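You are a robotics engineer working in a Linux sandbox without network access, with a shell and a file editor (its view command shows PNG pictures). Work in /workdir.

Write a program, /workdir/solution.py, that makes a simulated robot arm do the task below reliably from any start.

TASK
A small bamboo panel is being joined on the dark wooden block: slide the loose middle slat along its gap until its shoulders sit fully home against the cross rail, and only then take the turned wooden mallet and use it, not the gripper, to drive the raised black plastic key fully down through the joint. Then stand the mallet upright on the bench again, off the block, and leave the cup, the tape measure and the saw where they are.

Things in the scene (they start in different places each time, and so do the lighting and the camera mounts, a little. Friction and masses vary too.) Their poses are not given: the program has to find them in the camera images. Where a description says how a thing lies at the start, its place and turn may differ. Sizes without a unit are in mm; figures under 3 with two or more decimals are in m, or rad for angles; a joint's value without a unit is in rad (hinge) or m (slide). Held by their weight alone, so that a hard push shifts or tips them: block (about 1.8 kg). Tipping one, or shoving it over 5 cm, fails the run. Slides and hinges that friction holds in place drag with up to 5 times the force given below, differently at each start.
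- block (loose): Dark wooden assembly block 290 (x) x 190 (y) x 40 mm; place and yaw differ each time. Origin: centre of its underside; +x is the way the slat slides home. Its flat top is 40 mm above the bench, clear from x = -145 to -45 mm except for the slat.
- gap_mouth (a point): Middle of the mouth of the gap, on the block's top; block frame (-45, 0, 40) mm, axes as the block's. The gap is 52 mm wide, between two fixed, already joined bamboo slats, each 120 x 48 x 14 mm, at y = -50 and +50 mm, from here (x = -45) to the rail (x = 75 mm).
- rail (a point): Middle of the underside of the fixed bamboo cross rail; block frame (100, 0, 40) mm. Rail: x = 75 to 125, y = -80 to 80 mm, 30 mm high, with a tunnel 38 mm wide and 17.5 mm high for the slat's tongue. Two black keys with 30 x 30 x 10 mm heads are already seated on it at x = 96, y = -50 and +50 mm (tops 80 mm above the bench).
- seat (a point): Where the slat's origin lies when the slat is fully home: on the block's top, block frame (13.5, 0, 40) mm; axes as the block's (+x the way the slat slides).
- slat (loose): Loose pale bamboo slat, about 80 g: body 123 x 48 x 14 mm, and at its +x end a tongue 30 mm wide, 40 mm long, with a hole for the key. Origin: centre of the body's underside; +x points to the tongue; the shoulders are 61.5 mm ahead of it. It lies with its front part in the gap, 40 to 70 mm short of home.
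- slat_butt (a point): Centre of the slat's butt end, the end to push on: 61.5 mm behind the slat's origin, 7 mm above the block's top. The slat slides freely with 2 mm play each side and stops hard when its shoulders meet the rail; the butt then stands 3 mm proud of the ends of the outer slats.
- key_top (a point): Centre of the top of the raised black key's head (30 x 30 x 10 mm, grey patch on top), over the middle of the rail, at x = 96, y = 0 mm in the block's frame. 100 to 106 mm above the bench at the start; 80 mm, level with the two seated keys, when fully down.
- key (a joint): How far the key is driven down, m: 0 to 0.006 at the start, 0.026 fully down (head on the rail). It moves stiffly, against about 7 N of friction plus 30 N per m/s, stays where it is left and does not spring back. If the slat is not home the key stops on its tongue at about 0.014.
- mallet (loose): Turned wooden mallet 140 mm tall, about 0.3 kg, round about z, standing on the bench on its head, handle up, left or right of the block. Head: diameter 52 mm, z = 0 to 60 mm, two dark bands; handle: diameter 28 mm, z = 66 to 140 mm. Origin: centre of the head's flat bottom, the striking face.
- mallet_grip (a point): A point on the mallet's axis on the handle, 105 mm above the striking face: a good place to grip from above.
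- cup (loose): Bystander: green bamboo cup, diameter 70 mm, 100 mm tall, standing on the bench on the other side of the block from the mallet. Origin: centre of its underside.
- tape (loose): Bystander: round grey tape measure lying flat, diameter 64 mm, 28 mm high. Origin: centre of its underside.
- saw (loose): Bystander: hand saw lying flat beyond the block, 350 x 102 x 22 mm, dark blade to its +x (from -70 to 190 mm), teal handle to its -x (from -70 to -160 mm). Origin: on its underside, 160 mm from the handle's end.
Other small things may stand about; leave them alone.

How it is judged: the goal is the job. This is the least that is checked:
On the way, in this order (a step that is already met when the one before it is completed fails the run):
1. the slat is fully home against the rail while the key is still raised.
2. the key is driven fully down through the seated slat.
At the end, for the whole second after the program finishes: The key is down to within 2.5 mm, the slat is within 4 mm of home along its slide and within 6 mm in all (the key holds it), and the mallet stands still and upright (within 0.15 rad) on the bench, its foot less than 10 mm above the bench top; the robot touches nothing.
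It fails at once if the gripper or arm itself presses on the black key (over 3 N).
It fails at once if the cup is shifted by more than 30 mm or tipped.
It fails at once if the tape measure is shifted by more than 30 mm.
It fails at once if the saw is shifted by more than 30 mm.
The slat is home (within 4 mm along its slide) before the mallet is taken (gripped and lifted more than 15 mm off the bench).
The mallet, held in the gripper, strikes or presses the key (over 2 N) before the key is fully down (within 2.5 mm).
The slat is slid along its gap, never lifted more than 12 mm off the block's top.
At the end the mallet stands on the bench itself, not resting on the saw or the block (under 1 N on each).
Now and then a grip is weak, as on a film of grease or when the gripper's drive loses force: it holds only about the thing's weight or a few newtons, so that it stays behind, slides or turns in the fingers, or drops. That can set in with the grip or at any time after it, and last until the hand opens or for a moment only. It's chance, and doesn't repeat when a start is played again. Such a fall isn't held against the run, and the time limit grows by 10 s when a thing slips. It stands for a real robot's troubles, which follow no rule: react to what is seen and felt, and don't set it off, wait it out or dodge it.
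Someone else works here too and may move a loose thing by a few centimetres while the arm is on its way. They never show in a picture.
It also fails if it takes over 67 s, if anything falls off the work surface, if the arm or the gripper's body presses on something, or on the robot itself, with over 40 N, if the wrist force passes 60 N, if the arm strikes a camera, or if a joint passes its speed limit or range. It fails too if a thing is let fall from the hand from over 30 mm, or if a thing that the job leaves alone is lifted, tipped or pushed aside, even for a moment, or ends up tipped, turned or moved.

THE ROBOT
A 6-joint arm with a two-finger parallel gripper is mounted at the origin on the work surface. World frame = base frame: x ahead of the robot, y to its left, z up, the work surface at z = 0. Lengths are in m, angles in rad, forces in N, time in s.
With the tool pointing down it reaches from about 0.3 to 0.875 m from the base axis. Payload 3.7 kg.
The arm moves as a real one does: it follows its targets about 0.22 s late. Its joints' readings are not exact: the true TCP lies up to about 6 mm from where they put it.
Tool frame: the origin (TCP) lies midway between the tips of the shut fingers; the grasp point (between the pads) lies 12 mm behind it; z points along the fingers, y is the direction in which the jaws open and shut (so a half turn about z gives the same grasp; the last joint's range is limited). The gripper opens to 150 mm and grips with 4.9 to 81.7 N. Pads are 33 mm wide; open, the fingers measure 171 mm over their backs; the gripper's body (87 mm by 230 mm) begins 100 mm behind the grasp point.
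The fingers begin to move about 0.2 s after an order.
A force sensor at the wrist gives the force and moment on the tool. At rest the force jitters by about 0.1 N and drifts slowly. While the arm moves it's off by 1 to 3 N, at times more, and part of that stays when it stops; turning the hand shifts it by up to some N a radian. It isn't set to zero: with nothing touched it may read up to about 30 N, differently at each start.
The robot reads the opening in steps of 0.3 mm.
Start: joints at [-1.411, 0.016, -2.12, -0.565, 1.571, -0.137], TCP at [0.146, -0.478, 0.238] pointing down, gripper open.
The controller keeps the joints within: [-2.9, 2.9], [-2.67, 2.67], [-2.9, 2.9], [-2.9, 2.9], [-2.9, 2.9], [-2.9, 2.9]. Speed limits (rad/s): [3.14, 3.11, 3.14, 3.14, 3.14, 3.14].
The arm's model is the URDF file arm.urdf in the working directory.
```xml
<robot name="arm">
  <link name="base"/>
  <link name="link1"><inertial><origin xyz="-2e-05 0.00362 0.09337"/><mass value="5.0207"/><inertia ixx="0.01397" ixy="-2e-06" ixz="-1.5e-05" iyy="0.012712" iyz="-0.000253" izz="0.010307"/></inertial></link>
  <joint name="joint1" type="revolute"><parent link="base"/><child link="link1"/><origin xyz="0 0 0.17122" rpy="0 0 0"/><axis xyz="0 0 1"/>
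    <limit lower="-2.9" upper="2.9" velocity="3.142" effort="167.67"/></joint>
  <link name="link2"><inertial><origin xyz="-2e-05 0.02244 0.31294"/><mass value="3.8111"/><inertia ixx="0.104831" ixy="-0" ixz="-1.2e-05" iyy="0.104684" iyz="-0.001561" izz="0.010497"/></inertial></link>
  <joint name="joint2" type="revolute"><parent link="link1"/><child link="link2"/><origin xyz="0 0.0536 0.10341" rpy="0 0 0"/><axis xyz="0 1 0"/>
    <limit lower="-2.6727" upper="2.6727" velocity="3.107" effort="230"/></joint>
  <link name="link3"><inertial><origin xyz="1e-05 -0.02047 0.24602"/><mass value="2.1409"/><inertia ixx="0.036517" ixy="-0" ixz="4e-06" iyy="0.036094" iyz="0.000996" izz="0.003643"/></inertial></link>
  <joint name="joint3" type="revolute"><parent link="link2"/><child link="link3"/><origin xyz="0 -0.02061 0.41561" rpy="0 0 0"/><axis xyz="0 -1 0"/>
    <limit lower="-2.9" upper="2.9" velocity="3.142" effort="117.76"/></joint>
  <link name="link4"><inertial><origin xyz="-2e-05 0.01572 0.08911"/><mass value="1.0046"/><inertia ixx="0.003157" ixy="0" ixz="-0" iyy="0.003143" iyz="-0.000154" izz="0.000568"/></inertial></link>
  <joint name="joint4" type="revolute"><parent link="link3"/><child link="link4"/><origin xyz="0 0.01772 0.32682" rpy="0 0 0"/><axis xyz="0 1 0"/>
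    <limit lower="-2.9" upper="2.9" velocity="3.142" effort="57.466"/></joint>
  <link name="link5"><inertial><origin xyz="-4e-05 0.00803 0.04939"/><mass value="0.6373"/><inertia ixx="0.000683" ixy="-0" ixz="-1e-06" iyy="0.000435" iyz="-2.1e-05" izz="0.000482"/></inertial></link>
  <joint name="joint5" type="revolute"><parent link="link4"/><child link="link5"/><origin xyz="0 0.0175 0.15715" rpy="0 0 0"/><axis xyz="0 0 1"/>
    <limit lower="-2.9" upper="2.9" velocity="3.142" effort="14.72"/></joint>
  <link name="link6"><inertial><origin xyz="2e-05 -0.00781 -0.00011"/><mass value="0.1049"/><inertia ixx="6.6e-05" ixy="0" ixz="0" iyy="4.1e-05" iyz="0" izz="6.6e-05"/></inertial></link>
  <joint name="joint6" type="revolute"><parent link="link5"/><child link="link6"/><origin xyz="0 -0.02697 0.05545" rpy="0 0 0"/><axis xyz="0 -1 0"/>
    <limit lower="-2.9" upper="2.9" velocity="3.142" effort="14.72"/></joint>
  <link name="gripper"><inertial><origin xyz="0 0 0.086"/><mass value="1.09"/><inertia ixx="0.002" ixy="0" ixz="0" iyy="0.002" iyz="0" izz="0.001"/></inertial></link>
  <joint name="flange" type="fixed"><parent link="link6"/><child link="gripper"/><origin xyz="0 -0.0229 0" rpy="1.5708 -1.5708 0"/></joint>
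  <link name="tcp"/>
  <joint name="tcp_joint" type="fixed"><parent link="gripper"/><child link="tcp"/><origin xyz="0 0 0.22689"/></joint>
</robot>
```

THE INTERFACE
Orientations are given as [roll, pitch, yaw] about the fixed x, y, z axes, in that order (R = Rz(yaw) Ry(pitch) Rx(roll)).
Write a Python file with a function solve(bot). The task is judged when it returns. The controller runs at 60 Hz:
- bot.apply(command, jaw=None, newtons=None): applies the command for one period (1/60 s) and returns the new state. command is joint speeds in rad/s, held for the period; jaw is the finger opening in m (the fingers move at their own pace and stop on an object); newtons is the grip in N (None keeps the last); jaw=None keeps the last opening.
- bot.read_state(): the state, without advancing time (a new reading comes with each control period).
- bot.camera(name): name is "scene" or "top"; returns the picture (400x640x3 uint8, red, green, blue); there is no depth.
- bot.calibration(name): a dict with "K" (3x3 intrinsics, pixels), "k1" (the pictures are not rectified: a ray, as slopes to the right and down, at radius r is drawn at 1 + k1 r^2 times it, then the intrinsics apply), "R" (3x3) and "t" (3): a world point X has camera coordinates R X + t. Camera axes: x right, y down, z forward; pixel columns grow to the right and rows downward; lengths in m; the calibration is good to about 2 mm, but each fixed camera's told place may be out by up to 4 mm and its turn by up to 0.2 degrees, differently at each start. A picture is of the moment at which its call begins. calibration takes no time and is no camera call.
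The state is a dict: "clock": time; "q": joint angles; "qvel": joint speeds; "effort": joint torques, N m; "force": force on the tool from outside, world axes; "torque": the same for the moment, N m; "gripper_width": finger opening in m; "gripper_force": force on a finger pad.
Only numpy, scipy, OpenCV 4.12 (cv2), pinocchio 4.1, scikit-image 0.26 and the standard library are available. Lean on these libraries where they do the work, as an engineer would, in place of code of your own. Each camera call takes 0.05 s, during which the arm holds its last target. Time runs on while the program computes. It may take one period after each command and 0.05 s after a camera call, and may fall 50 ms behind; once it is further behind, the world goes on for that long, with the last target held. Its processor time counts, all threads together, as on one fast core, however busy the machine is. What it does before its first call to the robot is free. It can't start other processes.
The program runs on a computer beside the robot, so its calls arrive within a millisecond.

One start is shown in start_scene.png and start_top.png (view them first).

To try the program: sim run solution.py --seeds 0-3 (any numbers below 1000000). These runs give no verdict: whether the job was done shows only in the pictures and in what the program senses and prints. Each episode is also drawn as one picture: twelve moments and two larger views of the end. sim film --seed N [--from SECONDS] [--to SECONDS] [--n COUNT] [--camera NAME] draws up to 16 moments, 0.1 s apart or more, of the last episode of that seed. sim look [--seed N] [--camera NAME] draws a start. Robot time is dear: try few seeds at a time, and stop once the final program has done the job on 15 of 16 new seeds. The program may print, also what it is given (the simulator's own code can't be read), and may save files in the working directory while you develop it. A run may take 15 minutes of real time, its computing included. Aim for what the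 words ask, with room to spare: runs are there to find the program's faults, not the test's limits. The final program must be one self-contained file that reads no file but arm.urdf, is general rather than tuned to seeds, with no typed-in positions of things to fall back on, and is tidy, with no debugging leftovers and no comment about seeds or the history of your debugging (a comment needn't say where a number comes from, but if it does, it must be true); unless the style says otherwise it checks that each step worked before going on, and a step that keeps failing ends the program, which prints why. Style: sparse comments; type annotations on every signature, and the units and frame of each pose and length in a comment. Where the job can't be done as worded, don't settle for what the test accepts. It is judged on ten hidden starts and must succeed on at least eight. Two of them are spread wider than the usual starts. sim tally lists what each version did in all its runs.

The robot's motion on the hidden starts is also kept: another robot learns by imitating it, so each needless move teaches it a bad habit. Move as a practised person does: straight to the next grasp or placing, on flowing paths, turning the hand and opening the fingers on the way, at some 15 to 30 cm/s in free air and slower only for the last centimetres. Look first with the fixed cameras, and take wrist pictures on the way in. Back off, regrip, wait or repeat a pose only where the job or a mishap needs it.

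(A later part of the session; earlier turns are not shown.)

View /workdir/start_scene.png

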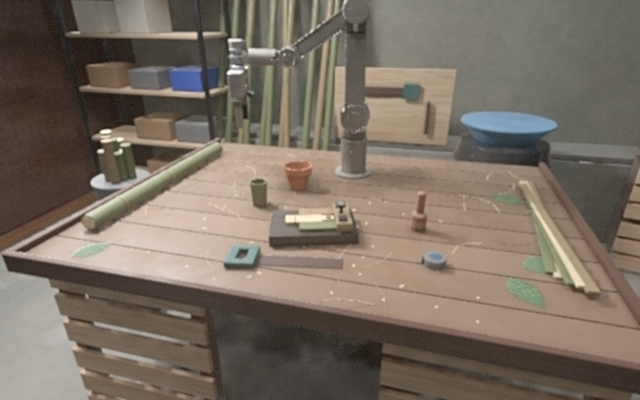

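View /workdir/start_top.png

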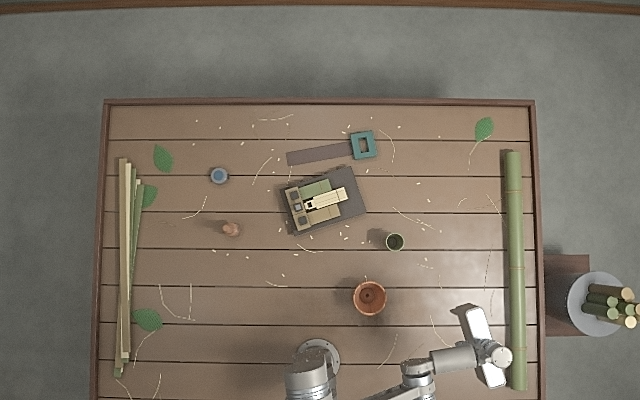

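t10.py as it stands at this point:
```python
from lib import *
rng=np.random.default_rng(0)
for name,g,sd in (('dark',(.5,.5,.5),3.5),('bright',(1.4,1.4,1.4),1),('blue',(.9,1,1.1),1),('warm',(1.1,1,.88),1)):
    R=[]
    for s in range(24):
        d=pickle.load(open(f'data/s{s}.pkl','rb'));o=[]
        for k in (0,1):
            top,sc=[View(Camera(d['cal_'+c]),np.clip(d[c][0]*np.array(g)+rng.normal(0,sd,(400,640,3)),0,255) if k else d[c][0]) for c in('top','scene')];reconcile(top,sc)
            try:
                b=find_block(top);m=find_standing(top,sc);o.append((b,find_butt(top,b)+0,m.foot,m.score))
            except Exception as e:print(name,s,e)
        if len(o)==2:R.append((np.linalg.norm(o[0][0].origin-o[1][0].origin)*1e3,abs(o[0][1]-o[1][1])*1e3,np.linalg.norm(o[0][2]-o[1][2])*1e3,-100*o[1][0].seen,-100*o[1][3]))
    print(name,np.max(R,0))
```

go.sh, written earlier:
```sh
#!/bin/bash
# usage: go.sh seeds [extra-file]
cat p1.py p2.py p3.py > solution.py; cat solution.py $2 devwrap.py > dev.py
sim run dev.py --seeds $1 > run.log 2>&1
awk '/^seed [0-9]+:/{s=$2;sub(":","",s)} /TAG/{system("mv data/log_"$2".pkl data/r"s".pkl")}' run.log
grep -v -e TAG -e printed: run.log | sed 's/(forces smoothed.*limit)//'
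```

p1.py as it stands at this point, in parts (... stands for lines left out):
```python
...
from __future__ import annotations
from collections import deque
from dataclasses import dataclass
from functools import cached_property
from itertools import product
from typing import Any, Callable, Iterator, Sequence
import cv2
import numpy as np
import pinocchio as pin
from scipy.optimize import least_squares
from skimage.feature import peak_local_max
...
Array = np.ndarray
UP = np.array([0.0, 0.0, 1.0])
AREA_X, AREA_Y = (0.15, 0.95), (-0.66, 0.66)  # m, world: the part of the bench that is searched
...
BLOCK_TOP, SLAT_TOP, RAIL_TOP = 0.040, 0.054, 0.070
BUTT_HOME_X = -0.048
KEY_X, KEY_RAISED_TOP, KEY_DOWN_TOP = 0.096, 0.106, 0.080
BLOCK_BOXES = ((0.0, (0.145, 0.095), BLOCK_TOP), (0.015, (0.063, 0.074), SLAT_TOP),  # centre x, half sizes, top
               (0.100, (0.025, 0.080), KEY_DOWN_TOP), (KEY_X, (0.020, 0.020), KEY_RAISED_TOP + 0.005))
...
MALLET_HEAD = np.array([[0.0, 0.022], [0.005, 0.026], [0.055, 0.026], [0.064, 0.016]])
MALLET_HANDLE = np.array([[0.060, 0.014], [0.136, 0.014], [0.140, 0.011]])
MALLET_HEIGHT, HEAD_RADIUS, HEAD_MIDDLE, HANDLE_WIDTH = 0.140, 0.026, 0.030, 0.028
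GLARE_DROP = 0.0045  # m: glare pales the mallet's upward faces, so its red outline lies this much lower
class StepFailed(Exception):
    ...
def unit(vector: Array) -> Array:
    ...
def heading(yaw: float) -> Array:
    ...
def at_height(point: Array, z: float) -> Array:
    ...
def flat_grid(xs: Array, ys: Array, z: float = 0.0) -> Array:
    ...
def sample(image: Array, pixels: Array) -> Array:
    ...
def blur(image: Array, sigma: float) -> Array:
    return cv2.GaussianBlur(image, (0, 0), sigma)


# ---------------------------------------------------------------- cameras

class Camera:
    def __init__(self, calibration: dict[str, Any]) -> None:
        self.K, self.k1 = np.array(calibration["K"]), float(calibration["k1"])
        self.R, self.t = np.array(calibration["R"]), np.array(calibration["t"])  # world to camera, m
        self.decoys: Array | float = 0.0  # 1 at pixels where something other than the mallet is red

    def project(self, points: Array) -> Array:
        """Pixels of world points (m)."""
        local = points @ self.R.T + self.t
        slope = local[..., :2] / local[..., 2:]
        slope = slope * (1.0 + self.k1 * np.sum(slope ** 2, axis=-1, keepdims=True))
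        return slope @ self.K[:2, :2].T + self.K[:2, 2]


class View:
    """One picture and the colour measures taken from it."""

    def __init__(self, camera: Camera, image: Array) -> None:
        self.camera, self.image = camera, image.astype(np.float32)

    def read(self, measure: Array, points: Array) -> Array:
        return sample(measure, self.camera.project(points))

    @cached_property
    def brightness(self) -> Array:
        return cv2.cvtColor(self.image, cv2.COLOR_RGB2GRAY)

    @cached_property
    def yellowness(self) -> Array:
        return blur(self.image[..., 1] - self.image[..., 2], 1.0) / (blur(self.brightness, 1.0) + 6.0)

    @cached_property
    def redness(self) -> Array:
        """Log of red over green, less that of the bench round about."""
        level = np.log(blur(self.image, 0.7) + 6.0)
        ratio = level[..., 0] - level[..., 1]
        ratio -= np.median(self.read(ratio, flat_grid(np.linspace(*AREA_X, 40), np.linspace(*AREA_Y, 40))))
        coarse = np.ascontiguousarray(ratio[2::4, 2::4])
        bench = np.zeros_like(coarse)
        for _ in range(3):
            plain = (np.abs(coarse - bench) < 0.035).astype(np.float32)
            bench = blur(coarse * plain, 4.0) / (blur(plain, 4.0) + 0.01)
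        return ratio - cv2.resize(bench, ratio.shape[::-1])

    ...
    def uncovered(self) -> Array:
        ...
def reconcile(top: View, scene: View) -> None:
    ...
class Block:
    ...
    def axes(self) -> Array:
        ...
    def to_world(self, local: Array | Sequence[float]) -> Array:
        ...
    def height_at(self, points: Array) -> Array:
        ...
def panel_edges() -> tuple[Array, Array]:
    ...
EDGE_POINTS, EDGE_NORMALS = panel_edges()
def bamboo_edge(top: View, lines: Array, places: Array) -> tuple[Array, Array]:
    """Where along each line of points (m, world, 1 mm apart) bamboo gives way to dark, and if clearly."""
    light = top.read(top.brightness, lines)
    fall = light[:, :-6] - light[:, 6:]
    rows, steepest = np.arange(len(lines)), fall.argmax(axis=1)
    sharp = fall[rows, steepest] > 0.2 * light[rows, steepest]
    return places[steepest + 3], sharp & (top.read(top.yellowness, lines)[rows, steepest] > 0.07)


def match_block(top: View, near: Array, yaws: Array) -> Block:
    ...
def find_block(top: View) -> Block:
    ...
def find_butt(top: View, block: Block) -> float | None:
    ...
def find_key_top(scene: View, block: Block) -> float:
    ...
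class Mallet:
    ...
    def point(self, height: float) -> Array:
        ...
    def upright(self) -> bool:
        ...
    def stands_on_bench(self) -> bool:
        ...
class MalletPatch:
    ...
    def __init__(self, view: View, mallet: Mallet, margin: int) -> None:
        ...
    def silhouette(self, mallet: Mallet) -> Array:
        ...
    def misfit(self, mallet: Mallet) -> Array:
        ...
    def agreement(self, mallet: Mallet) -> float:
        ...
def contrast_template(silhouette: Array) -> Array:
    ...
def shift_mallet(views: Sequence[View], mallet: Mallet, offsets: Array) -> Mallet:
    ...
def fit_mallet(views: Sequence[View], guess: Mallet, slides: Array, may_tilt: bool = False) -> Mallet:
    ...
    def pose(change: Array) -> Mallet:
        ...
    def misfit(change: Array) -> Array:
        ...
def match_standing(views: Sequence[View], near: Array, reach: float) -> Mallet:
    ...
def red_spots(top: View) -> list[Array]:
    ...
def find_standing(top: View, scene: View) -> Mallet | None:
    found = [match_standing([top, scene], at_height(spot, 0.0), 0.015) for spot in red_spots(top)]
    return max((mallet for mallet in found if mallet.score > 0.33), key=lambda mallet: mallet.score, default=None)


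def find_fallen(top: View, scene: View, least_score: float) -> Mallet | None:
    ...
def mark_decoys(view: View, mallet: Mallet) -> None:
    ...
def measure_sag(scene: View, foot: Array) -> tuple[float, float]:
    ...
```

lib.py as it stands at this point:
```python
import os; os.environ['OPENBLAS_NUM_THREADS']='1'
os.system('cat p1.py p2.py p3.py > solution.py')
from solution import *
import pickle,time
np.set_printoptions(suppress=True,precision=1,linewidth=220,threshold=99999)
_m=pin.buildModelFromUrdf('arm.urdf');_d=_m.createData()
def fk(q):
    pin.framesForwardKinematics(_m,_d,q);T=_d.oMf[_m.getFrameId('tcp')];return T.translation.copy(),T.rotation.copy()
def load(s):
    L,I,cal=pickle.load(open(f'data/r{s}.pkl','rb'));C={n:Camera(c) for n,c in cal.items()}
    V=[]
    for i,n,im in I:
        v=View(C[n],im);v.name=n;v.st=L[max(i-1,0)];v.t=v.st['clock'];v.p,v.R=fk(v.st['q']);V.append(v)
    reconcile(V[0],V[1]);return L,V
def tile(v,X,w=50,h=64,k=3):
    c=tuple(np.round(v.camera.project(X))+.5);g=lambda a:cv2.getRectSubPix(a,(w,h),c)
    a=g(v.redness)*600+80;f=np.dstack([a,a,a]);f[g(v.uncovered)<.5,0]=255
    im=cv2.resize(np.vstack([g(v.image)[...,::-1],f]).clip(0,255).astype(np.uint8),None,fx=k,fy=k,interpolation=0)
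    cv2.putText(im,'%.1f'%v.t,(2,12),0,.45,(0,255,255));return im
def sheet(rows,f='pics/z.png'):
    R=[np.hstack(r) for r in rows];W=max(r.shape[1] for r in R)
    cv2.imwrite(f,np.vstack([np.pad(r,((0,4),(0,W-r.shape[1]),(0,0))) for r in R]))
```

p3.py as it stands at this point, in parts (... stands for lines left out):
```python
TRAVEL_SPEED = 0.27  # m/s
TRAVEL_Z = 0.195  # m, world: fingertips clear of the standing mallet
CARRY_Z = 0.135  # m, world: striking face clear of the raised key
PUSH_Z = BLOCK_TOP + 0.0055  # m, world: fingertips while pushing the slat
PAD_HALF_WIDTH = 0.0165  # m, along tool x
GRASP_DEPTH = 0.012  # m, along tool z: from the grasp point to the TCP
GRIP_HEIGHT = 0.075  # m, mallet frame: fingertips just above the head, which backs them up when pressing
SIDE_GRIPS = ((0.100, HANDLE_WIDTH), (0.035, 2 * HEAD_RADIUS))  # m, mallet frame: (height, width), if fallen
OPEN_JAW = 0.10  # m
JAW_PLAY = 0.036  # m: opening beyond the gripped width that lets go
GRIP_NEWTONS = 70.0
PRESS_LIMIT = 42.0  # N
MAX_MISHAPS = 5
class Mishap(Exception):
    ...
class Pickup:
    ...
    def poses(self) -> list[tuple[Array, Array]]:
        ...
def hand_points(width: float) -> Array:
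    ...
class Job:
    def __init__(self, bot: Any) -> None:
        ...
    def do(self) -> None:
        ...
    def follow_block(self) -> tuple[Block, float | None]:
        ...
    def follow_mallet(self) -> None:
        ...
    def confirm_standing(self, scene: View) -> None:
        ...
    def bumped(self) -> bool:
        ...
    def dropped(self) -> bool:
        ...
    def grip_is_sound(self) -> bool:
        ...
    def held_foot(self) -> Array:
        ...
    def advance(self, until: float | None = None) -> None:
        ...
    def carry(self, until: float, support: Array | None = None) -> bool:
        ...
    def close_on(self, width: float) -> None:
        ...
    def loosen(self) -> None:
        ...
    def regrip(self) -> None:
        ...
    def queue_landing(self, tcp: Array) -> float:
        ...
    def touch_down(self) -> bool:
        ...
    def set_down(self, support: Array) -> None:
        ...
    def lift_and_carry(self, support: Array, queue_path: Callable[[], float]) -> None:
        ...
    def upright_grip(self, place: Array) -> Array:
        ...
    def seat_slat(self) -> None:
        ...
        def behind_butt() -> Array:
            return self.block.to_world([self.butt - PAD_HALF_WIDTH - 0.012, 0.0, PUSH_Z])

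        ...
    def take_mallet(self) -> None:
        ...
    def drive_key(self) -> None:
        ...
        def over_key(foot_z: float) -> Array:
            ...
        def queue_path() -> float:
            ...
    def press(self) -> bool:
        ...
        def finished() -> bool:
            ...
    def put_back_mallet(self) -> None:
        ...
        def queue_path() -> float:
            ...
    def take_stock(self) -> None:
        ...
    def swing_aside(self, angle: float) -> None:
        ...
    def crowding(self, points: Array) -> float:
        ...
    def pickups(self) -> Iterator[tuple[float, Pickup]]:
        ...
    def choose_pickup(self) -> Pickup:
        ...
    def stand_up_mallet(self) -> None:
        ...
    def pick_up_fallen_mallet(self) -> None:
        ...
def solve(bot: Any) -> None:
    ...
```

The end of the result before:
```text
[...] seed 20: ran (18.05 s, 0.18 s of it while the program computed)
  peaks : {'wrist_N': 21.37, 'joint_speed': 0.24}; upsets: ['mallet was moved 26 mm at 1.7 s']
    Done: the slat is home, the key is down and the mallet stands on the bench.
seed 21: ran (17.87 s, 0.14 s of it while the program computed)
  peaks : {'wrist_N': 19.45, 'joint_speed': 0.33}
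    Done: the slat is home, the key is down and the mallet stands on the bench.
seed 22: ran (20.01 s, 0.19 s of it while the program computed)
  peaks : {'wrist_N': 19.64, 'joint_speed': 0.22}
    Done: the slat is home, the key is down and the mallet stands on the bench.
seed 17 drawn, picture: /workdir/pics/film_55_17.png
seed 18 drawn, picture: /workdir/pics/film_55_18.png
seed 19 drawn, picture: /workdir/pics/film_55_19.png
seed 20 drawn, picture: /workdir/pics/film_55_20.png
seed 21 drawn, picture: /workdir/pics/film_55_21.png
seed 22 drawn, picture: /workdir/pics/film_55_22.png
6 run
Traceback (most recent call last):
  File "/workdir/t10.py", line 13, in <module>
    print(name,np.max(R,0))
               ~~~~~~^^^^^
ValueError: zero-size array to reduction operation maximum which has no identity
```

```bash
cd /workdir; python3 - <<'E'
def sub(s,a,b):
    assert s.count(a)==1,(s.count(a),a);return s.replace(a,b)
s=open('p1.py').read()
s=sub(s,'''    def yellowness(self) -> Array:
        return blur(self.image[..., 1] - self.image[..., 2], 1.0) / (blur(self.brightness, 1.0) + 6.0)
''','''    def woody(self) -> Array:
        """1 where a pixel is about as yellow as the bench, or too bright to tell; 0 on the grey arm."""
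        yellow = blur(self.image[..., 1] - self.image[..., 2], 1.0) / (blur(self.brightness, 1.0) + 6.0)
        return ((yellow > self.bench_level(yellow) - 0.08) | (self.image[..., 1] > 248.0)).astype(np.float32)
''')
s=sub(s,"top.read(top.yellowness, lines)[rows, steepest] > 0.07","top.read(top.woody, lines)[rows, steepest] > 0.5")
s=sub(s,"ratio -= np.median(self.read(ratio, flat_grid(np.linspace(*AREA_X, 40), np.linspace(*AREA_Y, 40))))","ratio -= self.bench_level(ratio)")
s=sub(s,'''    @cached_property
    def brightness''','''    def bench_level(self, measure: Array) -> float:
        return float(np.median(self.read(measure, flat_grid(np.linspace(*AREA_X, 40), np.linspace(*AREA_Y, 40)))))

    @cached_property
    def brightness''')
s=sub(s,"score > 0.33","score > 0.3")
open('p1.py','w').write(s)
E
python3 t10.py
cat > t11.py <<'E'
from lib import *
import sys
ims=[]
for s in map(int,sys.argv[1:]):
    L,V=load(s);t=np.array([x['clock'] for x in L]);P=np.array([fk(x['q'])[0] for x in L])
    v=np.linalg.norm(np.gradient(P,t,axis=0),axis=1);F=np.linalg.norm([x['force']-L[0]['force'] for x in L],axis=1);w=np.array([x['gripper_width'] for x in L])
    im=np.full((300,1600,3),255,np.uint8)
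    for k in range(21):cv2.line(im,(k*80,0),(k*80,300),(220,)*3)
    for k in range(4):cv2.line(im,(0,290-k*80),(1600,290-k*80),(220,)*3)
    for y,c in((v,(0,0,255)),(P[:,2],(255,0,0)),(F/100,(0,150,0)),(w,(0,0,0))):cv2.polylines(im,[np.c_[t*80,290-y*800].astype(np.int32)],False,c)
    ims.append(im);b=find_block(V[0]);o=[]
    for x in V[2:]:
        if x.name=='top':
            c=match_block(x,b.origin,b.yaw+np.arange(-6,7)*.06);o.append((round(c.seen,2),round(float(np.linalg.norm(c.origin-b.origin)*1e3),1),round((find_butt(x,c) or 0)*1e3)))
    g=[i for i,x in enumerate(L) if x['gripper_force']>.2 and x['gripper_width']>.02][0]
    print(s,o,'first touch off-centre %.1f'%((w[g]-.027)*500),'key',find_key_top(V[-1],b))
cv2.imwrite('pics/z.png',np.vstack(ims[:4]))
E
python3 t11.py 18 19 20 21 17 22
```

View /workdir/pics/z.png

```text
dark [  0.6   1.    4.1 -88.7 -33.3]
bright [  1.1   1.    4.2 -88.7 -48.2]
blue [  0.2   1.    0.9 -88.7 -50.8]
warm [  0.4   1.    1.8 -88.7 -50.4]
18 [(0.92, 0.2, -88), (0.9, 0.2, -88), (0.94, 0.4, -48), (0.75, 0.3, 0)] first touch off-centre 9.3 key 0.08
19 [(0.95, 0.1, -109), (0.94, 0.2, -109), (0.92, 0.5, -48), (0.75, 0.3, 0)] first touch off-centre 3.5 key 0.081
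20 [(0.98, 0.3, -106), (0.99, 0.2, -107), (0.93, 0.6, -49), (0.9, 0.8, -49)] first touch off-centre 4.9 key 0.081
21 [(0.94, 0.1, -100), (0.9, 0.0, -65), (0.94, 0.8, -49), (0.9, 0.8, -49)] first touch off-centre 3.5 key 0.081
17 [(0.94, 0.0, -112), (0.94, 0.1, -112), (0.95, 0.7, -48), (0.91, 0.9, -49)] first touch off-centre 2.0 key 0.081
22 [(0.94, 0.1, -105), (0.94, 0.1, -105), (0.89, 0.4, -49), (0.89, 0.3, -49)] first touch off-centre 6.4 key 0.082
```

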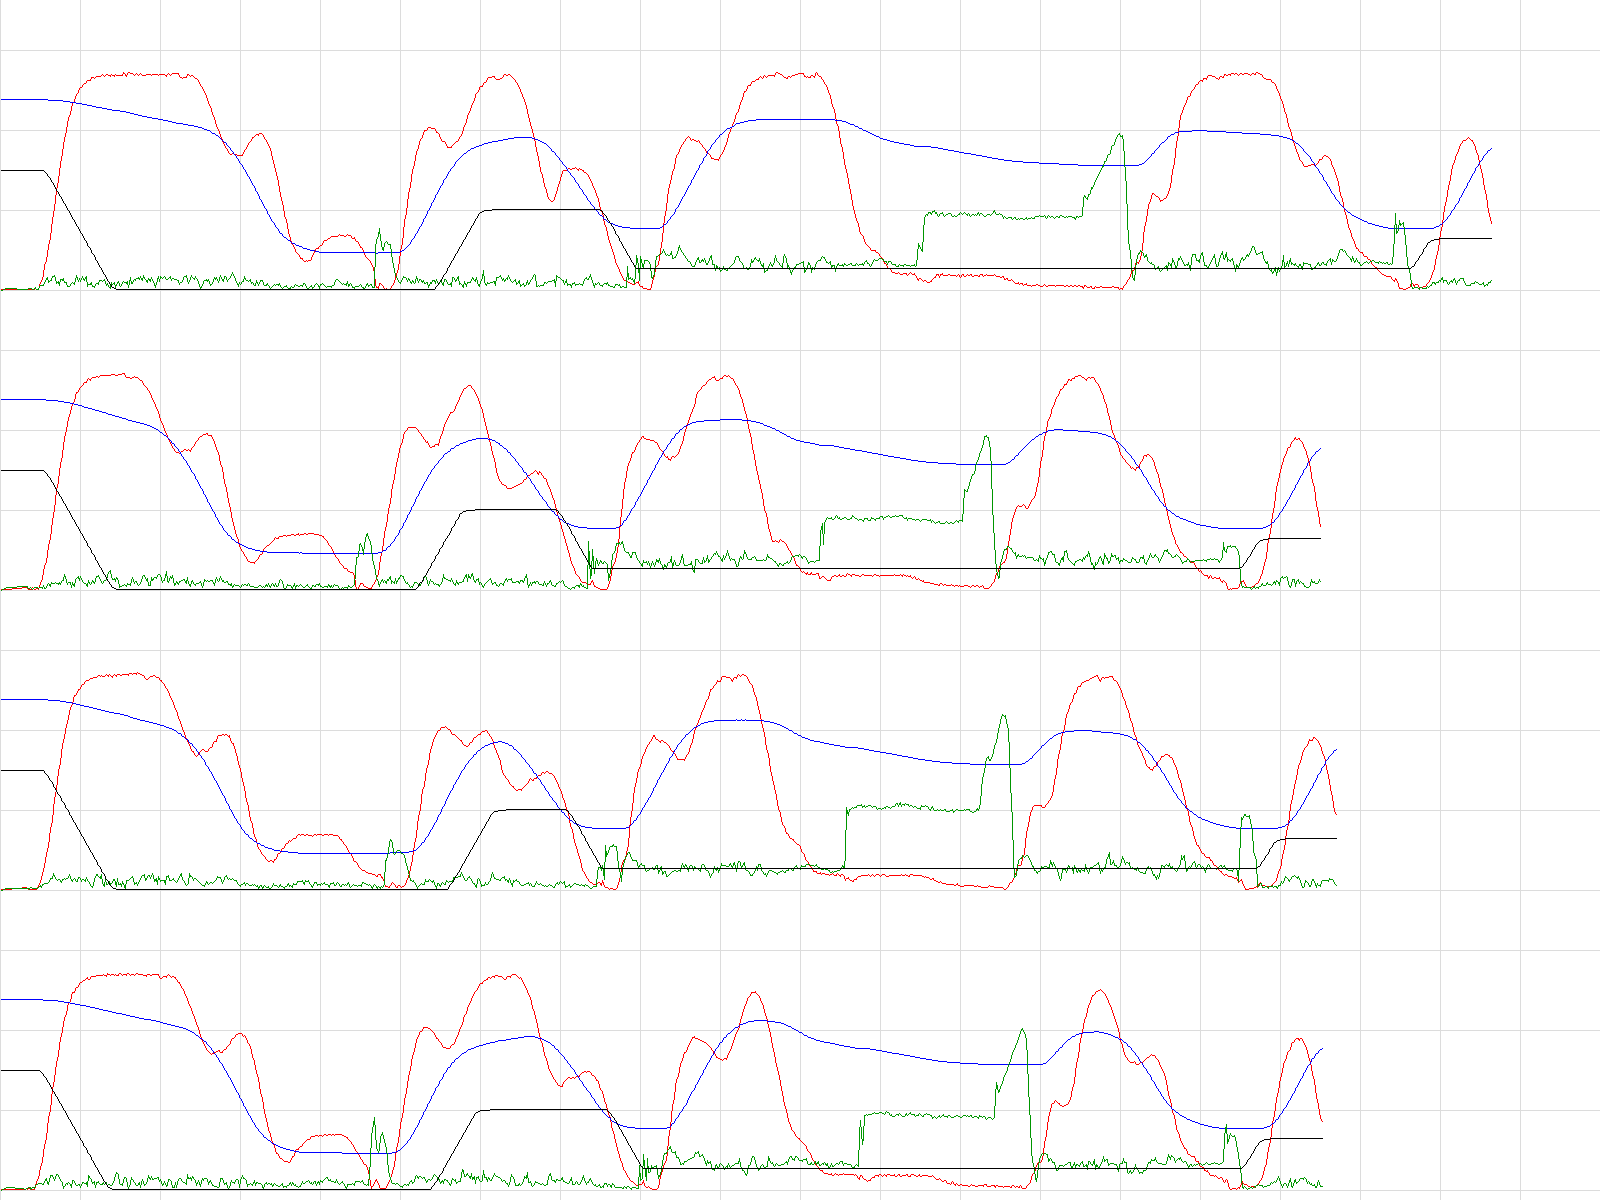

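```bash
cd /workdir; sed -i 's/PAD_HALF_WIDTH - 0.012, 0.0/PAD_HALF_WIDTH - 0.010, 0.0/' p3.py; f(){ echo "$2" > fault.json; echo "== $2"; ./go.sh $1 inject.py | grep -v -e '1 run' ; }
f 10 '["drop",1.3,0.4]'; f 23 '["drop",6.7,0.4]'; f 7 '["loose",0,99]'; f 21 '["loose",2.9,0.25]'; f 19 '["weak",1.0,99]'
```

```bash
cd /workdir; awk 'length>120{print FILENAME": "FNR}' p?.py; wc -l solution.py; sed -n '45,330p' p3.py
```

```text
== ["drop",1.3,0.4]
seed 10: ran (39.42 s, 1.68 s of it while the program computed)
  peaks : {'wrist_N': 18.89, 'joint_speed': 0.39}
    grip at 8.32
      8.3 take_mallet None tcp [435. 315.  77.] hang 77 mallet [434. 315.   0.] [0. 0. 1.] 0.65
    Recovering: the mallet fell from the hand.
      14.4 take_stock None tcp [ 448. -278.  256.] hang 77 mallet [370. 143.  26.] [ 0.02 -1.    0.  ] 0.55
      23.3 touch_down True tcp [440. 307.  92.] hang 77 mallet [370. 143.  26.] [ 0.02 -1.    0.  ] 0.55
      25.6 take_stock None tcp [440. 307. 255.] hang 77 mallet [436. 321.   0.] [0. 0. 1.] 0.68
      25.6 pick_up_fallen_mallet None tcp [440. 307. 255.] hang 77 mallet [436. 321.   0.] [0. 0. 1.] 0.68
      28.3 take_mallet None tcp [436. 321.  77.] hang 77 mallet [436. 321.   0.] [0. 0. 1.] 0.68
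      33.6 press True tcp [537.  -6. 157.] hang 77 mallet [436. 321.   0.] [0. 0. 1.] 0.68
      36.8 touch_down True tcp [436. 321.  77.] hang 77 mallet [436. 321.   0.] [0. 0. 1.] 0.68
      38.0 put_back_mallet None tcp [437. 322. 176.] hang 77 mallet [437. 323.   0.] [0. 0. 1.] 0.0
    Done: the slat is home, the key is down and the mallet stands on the bench.
seed 10 drawn, picture: /workdir/pics/film_56_10.png
== ["drop",6.7,0.4]
seed 23: ran (24.43 s, 0.2 s of it while the program computed)
  peaks : {'wrist_N': 19.1, 'joint_speed': 0.27}; upsets: ['mallet was moved 27 mm at 1.5 s']
    grip at 8.77
      8.8 take_mallet None tcp [ 486. -372.   77.] hang 77 mallet [ 485. -371.    0.] [0. 0. 1.] 0.0
      15.2 press True tcp [689. 132. 156.] hang 76 mallet [ 485. -371.    0.] [0. 0. 1.] 0.0
      16.4 touch_down True tcp [688. 132. 184.] hang 76 mallet [ 485. -371.    0.] [0. 0. 1.] 0.0
      16.4 set_down None tcp [688. 132. 184.] hang 76 mallet [ 485. -371.    0.] [0. 0. 1.] 0.0
    The mallet slipped; gripping it afresh.
      17.9 regrip None tcp [687. 132. 156.] hang 76 mallet [ 485. -371.    0.] [0. 0. 1.] 0.0
      21.9 touch_down True tcp [ 486. -372.   77.] hang 76 mallet [ 485. -371.    0.] [0. 0. 1.] 0.0
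      23.1 put_back_mallet None tcp [ 486. -373.  176.] hang 76 mallet [ 485. -371.    0.] [0. 0. 1.] 0.0
    Done: the slat is home, the key is down and the mallet stands on the bench.
seed 23 drawn, picture: /workdir/pics/film_57_23.png
== ["loose",0,99]
seed 7: ran (35.45 s, 0.55 s of it while the program computed)
  peaks : {'wrist_N': 18.54, 'joint_speed': 0.31}
    grip at 7.72
      7.7 take_mallet None tcp [ 509. -406.   77.] hang 77 mallet [ 508. -405.    0.] [0. 0. 1.] 0.56
      17.2 press False tcp [503.   1. 134.] hang 77 mallet [ 508. -405.    0.] [0. 0. 1.] 0.56
    The mallet slipped; gripping it afresh.
      18.8 regrip EXC tcp [503.   1. 102.] hang 77 mallet [ 508. -405.    0.] [0. 0. 1.] 0.56
    Recovering: the fingers did not get hold of the mallet.
      20.9 take_stock None tcp [503.   1. 255.] hang 77 mallet [ 508. -405.    0.] [0. 0. 1.] 0.57
      24.0 take_mallet None tcp [ 508. -406.   77.] hang 77 mallet [ 508. -405.    0.] [0. 0. 1.] 0.57
      29.4 press True tcp [506.   0. 157.] hang 77 mallet [ 508. -405.    0.] [0. 0. 1.] 0.57
      32.8 touch_down True tcp [ 508. -406.   77.] hang 77 mallet [ 508. -405.    0.] [0. 0. 1.] 0.57
      34.0 put_back_mallet None tcp [ 509. -407.  176.] hang 77 mallet [ 507. -406.    0.] [0. 0. 1.] 0.0
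    Done: the slat is home, the key is down and the mallet stands on the bench.
seed 7 drawn, picture: /workdir/pics/film_58_7.png
== ["loose",2.9,0.25]
seed 21: ran (22.21 s, 0.17 s of it while the program computed)
  peaks : {'wrist_N': 35.49, 'joint_speed': 0.33}
    grip at 8.03
      8.0 take_mallet None tcp [457. 317.  77.] hang 77 mallet [456. 316.   0.] [0. 0. 1.] 0.61
      11.2 touch_down False tcp [456. 317.  64.] hang 77 mallet [456. 316.   0.] [0. 0. 1.] 0.61
      11.2 set_down None tcp [456. 317.  64.] hang 77 mallet [456. 316.   0.] [0. 0. 1.] 0.61
    The mallet slipped; gripping it afresh.
      12.4 regrip None tcp [456. 317.  75.] hang 75 mallet [456. 316.   0.] [0. 0. 1.] 0.61
      17.1 press True tcp [519. 154. 155.] hang 75 mallet [456. 316.   0.] [0. 0. 1.] 0.61
      19.6 touch_down True tcp [457. 317.  75.] hang 75 mallet [456. 316.   0.] [0. 0. 1.] 0.61
      20.9 put_back_mallet None tcp [458. 318. 177.] hang 75 mallet [458. 315.   0.] [0. 0. 1.] 0.0
    Done: the slat is home, the key is down and the mallet stands on the bench.
seed 21 drawn, picture: /workdir/pics/film_59_21.png
== ["weak",1.0,99]
seed 19: ran (20.17 s, 0.14 s of it while the program computed)
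  peaks : {'wrist_N': 18.79, 'joint_speed': 0.35}
    grip at 7.31
      7.3 take_mallet None tcp [ 598. -207.   77.] hang 77 mallet [ 597. -206.    0.] [0. 0. 1.] 0.64
      10.1 press False tcp [471.  38. 182.] hang 77 mallet [ 597. -206.    0.] [0. 0. 1.] 0.64
    The mallet slipped; gripping it afresh.
      11.3 regrip None tcp [470.  38. 185.] hang 80 mallet [ 597. -206.    0.] [0. 0. 1.] 0.64
      14.7 press True tcp [472.  38. 160.] hang 80 mallet [ 597. -206.    0.] [0. 0. 1.] 0.64
      17.6 touch_down True tcp [ 598. -207.   80.] hang 80 mallet [ 597. -206.    0.] [0. 0. 1.] 0.64
      18.8 put_back_mallet None tcp [ 599. -207.  176.] hang 80 mallet [ 600. -209.    0.] [0. 0. 1.] 0.0
    Done: the slat is home, the key is down and the mallet stands on the bench.
seed 19 drawn, picture: /workdir/pics/film_60_19.png
```

```text
p1.py: 385
p3.py: 368
1054 solution.py

class Job:
    def __init__(self, bot: Any) -> None:
        self.arm = Arm(bot)
        self.arm.newtons = GRIP_NEWTONS
        self.first_views = top, scene = self.arm.look("top"), self.arm.look("scene")
        reconcile(top, scene)
        self.block = find_block(top)
        butt, mallet = find_butt(top, self.block), find_standing(top, scene)
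        if butt is None or mallet is None:
            raise StepFailed(f"the {'slat' if butt is None else 'mallet'} is not to be seen")
        mark_decoys(scene, mallet)
        self.butt = butt  # m, block frame x
        self.mallet = mallet
        self.scene_bias = match_standing([scene], mallet.foot, 0.02).foot - mallet.foot  # m, world
        self.rest = mallet.foot  # m, world: where the mallet is put back
        self.width = HANDLE_WIDTH  # m: of the part that is gripped
        self.hang = GRIP_HEIGHT  # m: from the TCP down to the held mallet's striking face
        self.doubt = 0.0  # m: how far `hang` may be out
        self.slat_home = self.key_down = self.slipped = False

    def do(self) -> None:
        mishaps, lost_track = 0, False
        while True:
            try:
                if lost_track:
                    self.take_stock()
                    lost_track = False
                if not self.slat_home:
                    self.seat_slat()
                self.stand_up_mallet()
                if self.key_down and self.mallet.stands_on_bench:
                    return
                self.take_mallet()
                if not self.key_down:
                    self.drive_key()
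                self.put_back_mallet()
            except Mishap as mishap:
                mishaps, lost_track = mishaps + 1, True
                if mishaps > MAX_MISHAPS:
                    raise StepFailed(f"{mishap}, and that makes {mishaps} mishaps") from mishap
                print(f"Recovering: {mishap}.")

    # Looking and feeling

    def follow_block(self) -> tuple[Block, float | None]:
        """Update the block's pose; return its former pose and, if seen, the butt's x (m, block frame)."""
        top, former = self.arm.look("top"), self.block
        block = match_block(top, former.origin, former.yaw + np.arange(-6, 7) * 0.06)
        if block.seen < 0.5:
            return former, None
        self.block = block
        return former, find_butt(top, block)

    def follow_mallet(self) -> None:
        seen = match_standing([self.arm.look("scene")], self.mallet.foot + self.scene_bias, 0.07)
        shift = seen.foot - self.scene_bias - self.mallet.foot
        if seen.score > 0.25 and np.linalg.norm(shift) > 0.008:
            self.arm.veer(shift)
            self.mallet = Mallet(self.mallet.foot + shift, UP)

    def confirm_standing(self, scene: View) -> None:
        seen = match_standing([scene], self.rest + self.scene_bias, 0.03)
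        if seen.score < 0.3:
            raise Mishap("the mallet is not standing where it was put")
        self.mallet = Mallet(seen.foot - self.scene_bias, UP)

    def bumped(self) -> bool:
        return bool(np.linalg.norm(self.arm.jolt()) > 8.0)

    def dropped(self) -> bool:
        return self.arm.state["gripper_width"] < HANDLE_WIDTH - 0.008

    def grip_is_sound(self) -> bool:
        state = self.arm.state
        return abs(state["gripper_width"] - self.width) < 0.004 and state["gripper_force"] > GRIP_NEWTONS / 2

    def held_foot(self) -> Array:
        return self.arm.position - self.hang * UP

    def advance(self, until: float | None = None) -> None:
        """Follow the path, on which nothing should be touched."""
        if self.arm.run(until, self.bumped):
            self.arm.stop(self.arm.position + 0.003 * unit(self.arm.jolt()))
            raise Mishap("the hand met something on its way")

    def carry(self, until: float, support: Array | None = None) -> bool:
        """Follow the path and watch the mallet. If it slips while still over `support` (m, world),
        set it down there, grip it afresh and return False."""
        arm = self.arm
        while arm.time < until:
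            pause = until if until < arm.time + 0.65 else arm.time + 0.52
            met = arm.run(pause, lambda: self.dropped() or arm.jolt()[2] > 8.0)
            if self.dropped():
                raise Mishap("the mallet fell from the hand")
            if met or pause == until:
                break
            foot = self.held_foot()
            sag, evidence = measure_sag(arm.look("scene"), foot)
            sagged = sag > 0.012 and evidence > 0.08
            if sagged:
                self.hang, self.doubt = self.hang + sag, 0.010
                arm.veer(sag * UP)
            self.slipped |= sagged or not self.grip_is_sound()
            if self.slipped and support is not None and np.linalg.norm((foot - support)[:2]) < 0.02:
                self.set_down(support)
                self.regrip()
                return False
        return True

    # Handling the mallet

    def close_on(self, width: float) -> None:
        """Grip a part of the mallet that is `width` (m) across."""
        arm, self.width = self.arm, width
        for _ in range(3):
            arm.jaw = 0.0
            if arm.run(arm.time + 1.2, lambda: self.grip_is_sound() or self.dropped()):
                break
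            self.loosen()
        if not self.grip_is_sound():
            raise Mishap("the fingers did not get hold of the mallet")
        self.slipped = False

    def loosen(self) -> None:
        arm = self.arm
        arm.jaw = max(self.width + JAW_PLAY, arm.state["gripper_width"])
        gripping = min(arm.state["gripper_width"], arm.jaw - 0.01)
        if not arm.run(arm.time + 1.5, lambda: arm.state["gripper_width"] > gripping + 0.004):
            raise StepFailed("the fingers do not open")

    def regrip(self) -> None:
        """Take a fresh hold of the mallet, which stands on something between the fingers."""
        arm = self.arm
        print("The mallet slipped; gripping it afresh.")
        self.loosen()
        foot = self.held_foot()
        foot[2] -= measure_sag(arm.look("scene"), foot)[0]
        if foot[2] < 0.02:
            foot[2], self.doubt = 0.0, 0.0
        elif self.key_down and abs(foot[2] - KEY_DOWN_TOP) < 0.012:
            foot[2], self.doubt = KEY_DOWN_TOP, 0.0
        else:
            self.doubt = 0.008
        arm.run(arm.go(at_height(arm.planned()[0], foot[2] + GRIP_HEIGHT + self.doubt / 2), 0.08) + LAG)
        self.close_on(HANDLE_WIDTH)
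        self.hang = arm.position[2] - foot[2]

    def queue_landing(self, tcp: Array) -> float:
        """Queue a descent that creeps through `tcp` (m, world); return the time at which it has slowed."""
        slowed = self.arm.go(tcp + (0.016 + self.doubt) * UP, 0.18, 0.4)
        self.arm.go(tcp + (0.002 + self.doubt) * UP, 0.035, 0.2)
        self.arm.go(tcp - (0.015 + self.doubt) * UP, 0.012, 0.1)
        return slowed

    def touch_down(self) -> bool:
        arm = self.arm
        touched = arm.run(unless=lambda: arm.jolt()[2] > 4.0)
        arm.stop(at_height(arm.planned(arm.time)[0], arm.position[2]))
        return touched

    def set_down(self, support: Array) -> None:
        """Lower a slipping mallet on to `support` (m, world), on which it may be standing still."""
        arm = self.arm
        arm.stop(at_height(support, arm.position[2]))
        arm.run(arm.time + SETTLING)
        if self.held_foot()[2] - support[2] > 0.016 + self.doubt:
            self.queue_landing(support + self.hang * UP)
        else:
            arm.go(support + (self.hang - self.doubt) * UP, 0.02)
        self.touch_down()

    def lift_and_carry(self, support: Array, queue_path: Callable[[], float]) -> None:
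        """Carry the mallet off `support` (m, world) along the path that `queue_path` lays."""
        for _ in range(3):
            if self.carry(queue_path(), support):
                return
        raise Mishap("the mallet keeps slipping")

    def upright_grip(self, place: Array) -> Array:
        """The tool rotation nearest to the present one that leaves the last joint room at `place` (m, world)."""
        x_axis = self.arm.planned()[1][:, 0]
        mid_range = np.arctan2(place[1], place[0])  # the tool's yaw there with the last joint near zero
        turn = np.angle((x_axis[0] + 1j * x_axis[1]) * np.exp(-1j * mid_range))
        return pointing_down(mid_range + np.clip(turn, -2.2, 2.2))

    # The steps

    def seat_slat(self) -> None:
        arm = self.arm

        def behind_butt() -> Array:
            return self.block.to_world([self.butt - PAD_HALF_WIDTH - 0.010, 0.0, PUSH_Z])

        arm.jaw = 0.0
        start = behind_butt()
        rotation = max((pointing_down(self.block.yaw + turn) for turn in (0.0, np.pi)),
                       key=lambda option: option[:, 0] @ arm.rotation[:, 0])
        above = arm.go(at_height(start, TRAVEL_Z), TRAVEL_SPEED, 0.8, rotation)
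        low = arm.go(start + 0.012 * UP, 0.2, 0.4)
        down = arm.go(start, 0.03, 0.2)
        for time in (above - 0.5, above + 0.25):
            self.advance(time)
            former, butt = self.follow_block()
            self.butt = self.butt if butt is None else min(butt, self.butt)  # the hand may hide the true end
            arm.veer(behind_butt() - start, self.block.yaw - former.yaw)
            start = behind_butt()

        way = heading(self.block.yaw)
        home = self.block.to_world([BUTT_HOME_X - PAD_HALF_WIDTH, 0.0, PUSH_Z])
        arm.go(home - 0.006 * way, 0.07, 0.3)
        arm.go(home + 0.014 * way, 0.016, 0.1)
        self.advance(low + LAG)
        if arm.run(down + LAG, lambda: arm.jolt()[2] > 5.0):
            arm.veer(0.005 * UP)
            arm.run(arm.time + SETTLING)
        free = arm.force(6)
        arm.run(unless=lambda: (free - arm.force()) @ way > 4.0)
        short = (home - arm.position) @ way
        arm.stop(arm.position)
        arm.go(arm.position - 0.005 * way + 0.006 * UP, 0.06, 0.3)
        if short > 0.012:
            raise Mishap(f"the slat stopped {short * 1e3:.0f} mm short of home")
        self.slat_home = True

    def take_mallet(self) -> None:
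        arm, foot = self.arm, self.mallet.foot
        here, clear = arm.planned()[0], TRAVEL_Z + foot[2]
        risen = arm.go(at_height(here, clear - 0.02), 0.22, 0.7) if here[2] < clear - 0.03 else arm.time
        above = arm.go(at_height(foot, clear), TRAVEL_SPEED, 0.7, self.upright_grip(foot))
        there = arm.go(foot + GRIP_HEIGHT * UP, 0.15, 0.5)
        self.advance(risen - 0.3)
        arm.jaw = OPEN_JAW
        for time in (above - 0.5, above, above + 0.35):
            self.advance(time)
            self.follow_mallet()
        self.advance(there - 0.1)
        arm.jaw = 0.0
        self.advance(there + 0.2)
        _, butt = self.follow_block()
        if butt is not None and butt < BUTT_HOME_X - 0.0035 and self.mallet.stands_on_bench and not self.key_down:
            self.slat_home = False
            raise Mishap("the slat is not home")
        self.close_on(HANDLE_WIDTH)
        self.hang = arm.position[2] - foot[2]
        self.doubt = 0.0 if self.mallet.stands_on_bench else 0.008
        if self.mallet.stands_on_bench:
            self.rest = self.mallet.foot

    def drive_key(self) -> None:
        arm = self.arm

        def over_key(foot_z: float) -> Array:
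            return self.block.to_world([KEY_X, 0.0, foot_z + self.hang])

        def queue_path() -> float:
            arm.go(at_height(self.mallet.foot, CARRY_Z + self.hang), 0.2, 0.7)
            above = arm.go(over_key(CARRY_Z), TRAVEL_SPEED, 0.6, self.upright_grip(over_key(CARRY_Z)))
            arm.go(over_key(KEY_RAISED_TOP + 0.003), 0.06, 0.2)
            return above - 0.45

        self.lift_and_carry(self.mallet.foot, queue_path)
        aim = over_key(CARRY_Z)
        self.follow_block()
        arm.veer(over_key(CARRY_Z) - aim)
        self.carry(arm.arrival - 0.12)
        for _ in range(3):
            self.key_down = self.press()
            if self.slipped:
                self.regrip()
            elif not self.key_down:
                break
            if self.key_down:
                return

    def press(self) -> bool:
        """Press straight down; return whether the key met a hard stop at its seated height."""
        arm = self.arm
        seated = at_height(arm.planned()[0], KEY_DOWN_TOP + self.hang)
        if arm.planned()[0][2] > seated[2] + self.doubt:
            arm.go(seated + self.doubt * UP, 0.018, 0.3)
        arm.go(seated - 0.025 * UP, 0.005, 0.1)
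        free = arm.force(12)[2]
        record: list[tuple[float, float]] = []  # height of the striking face (m, world), force (N)

        def finished() -> bool:
```

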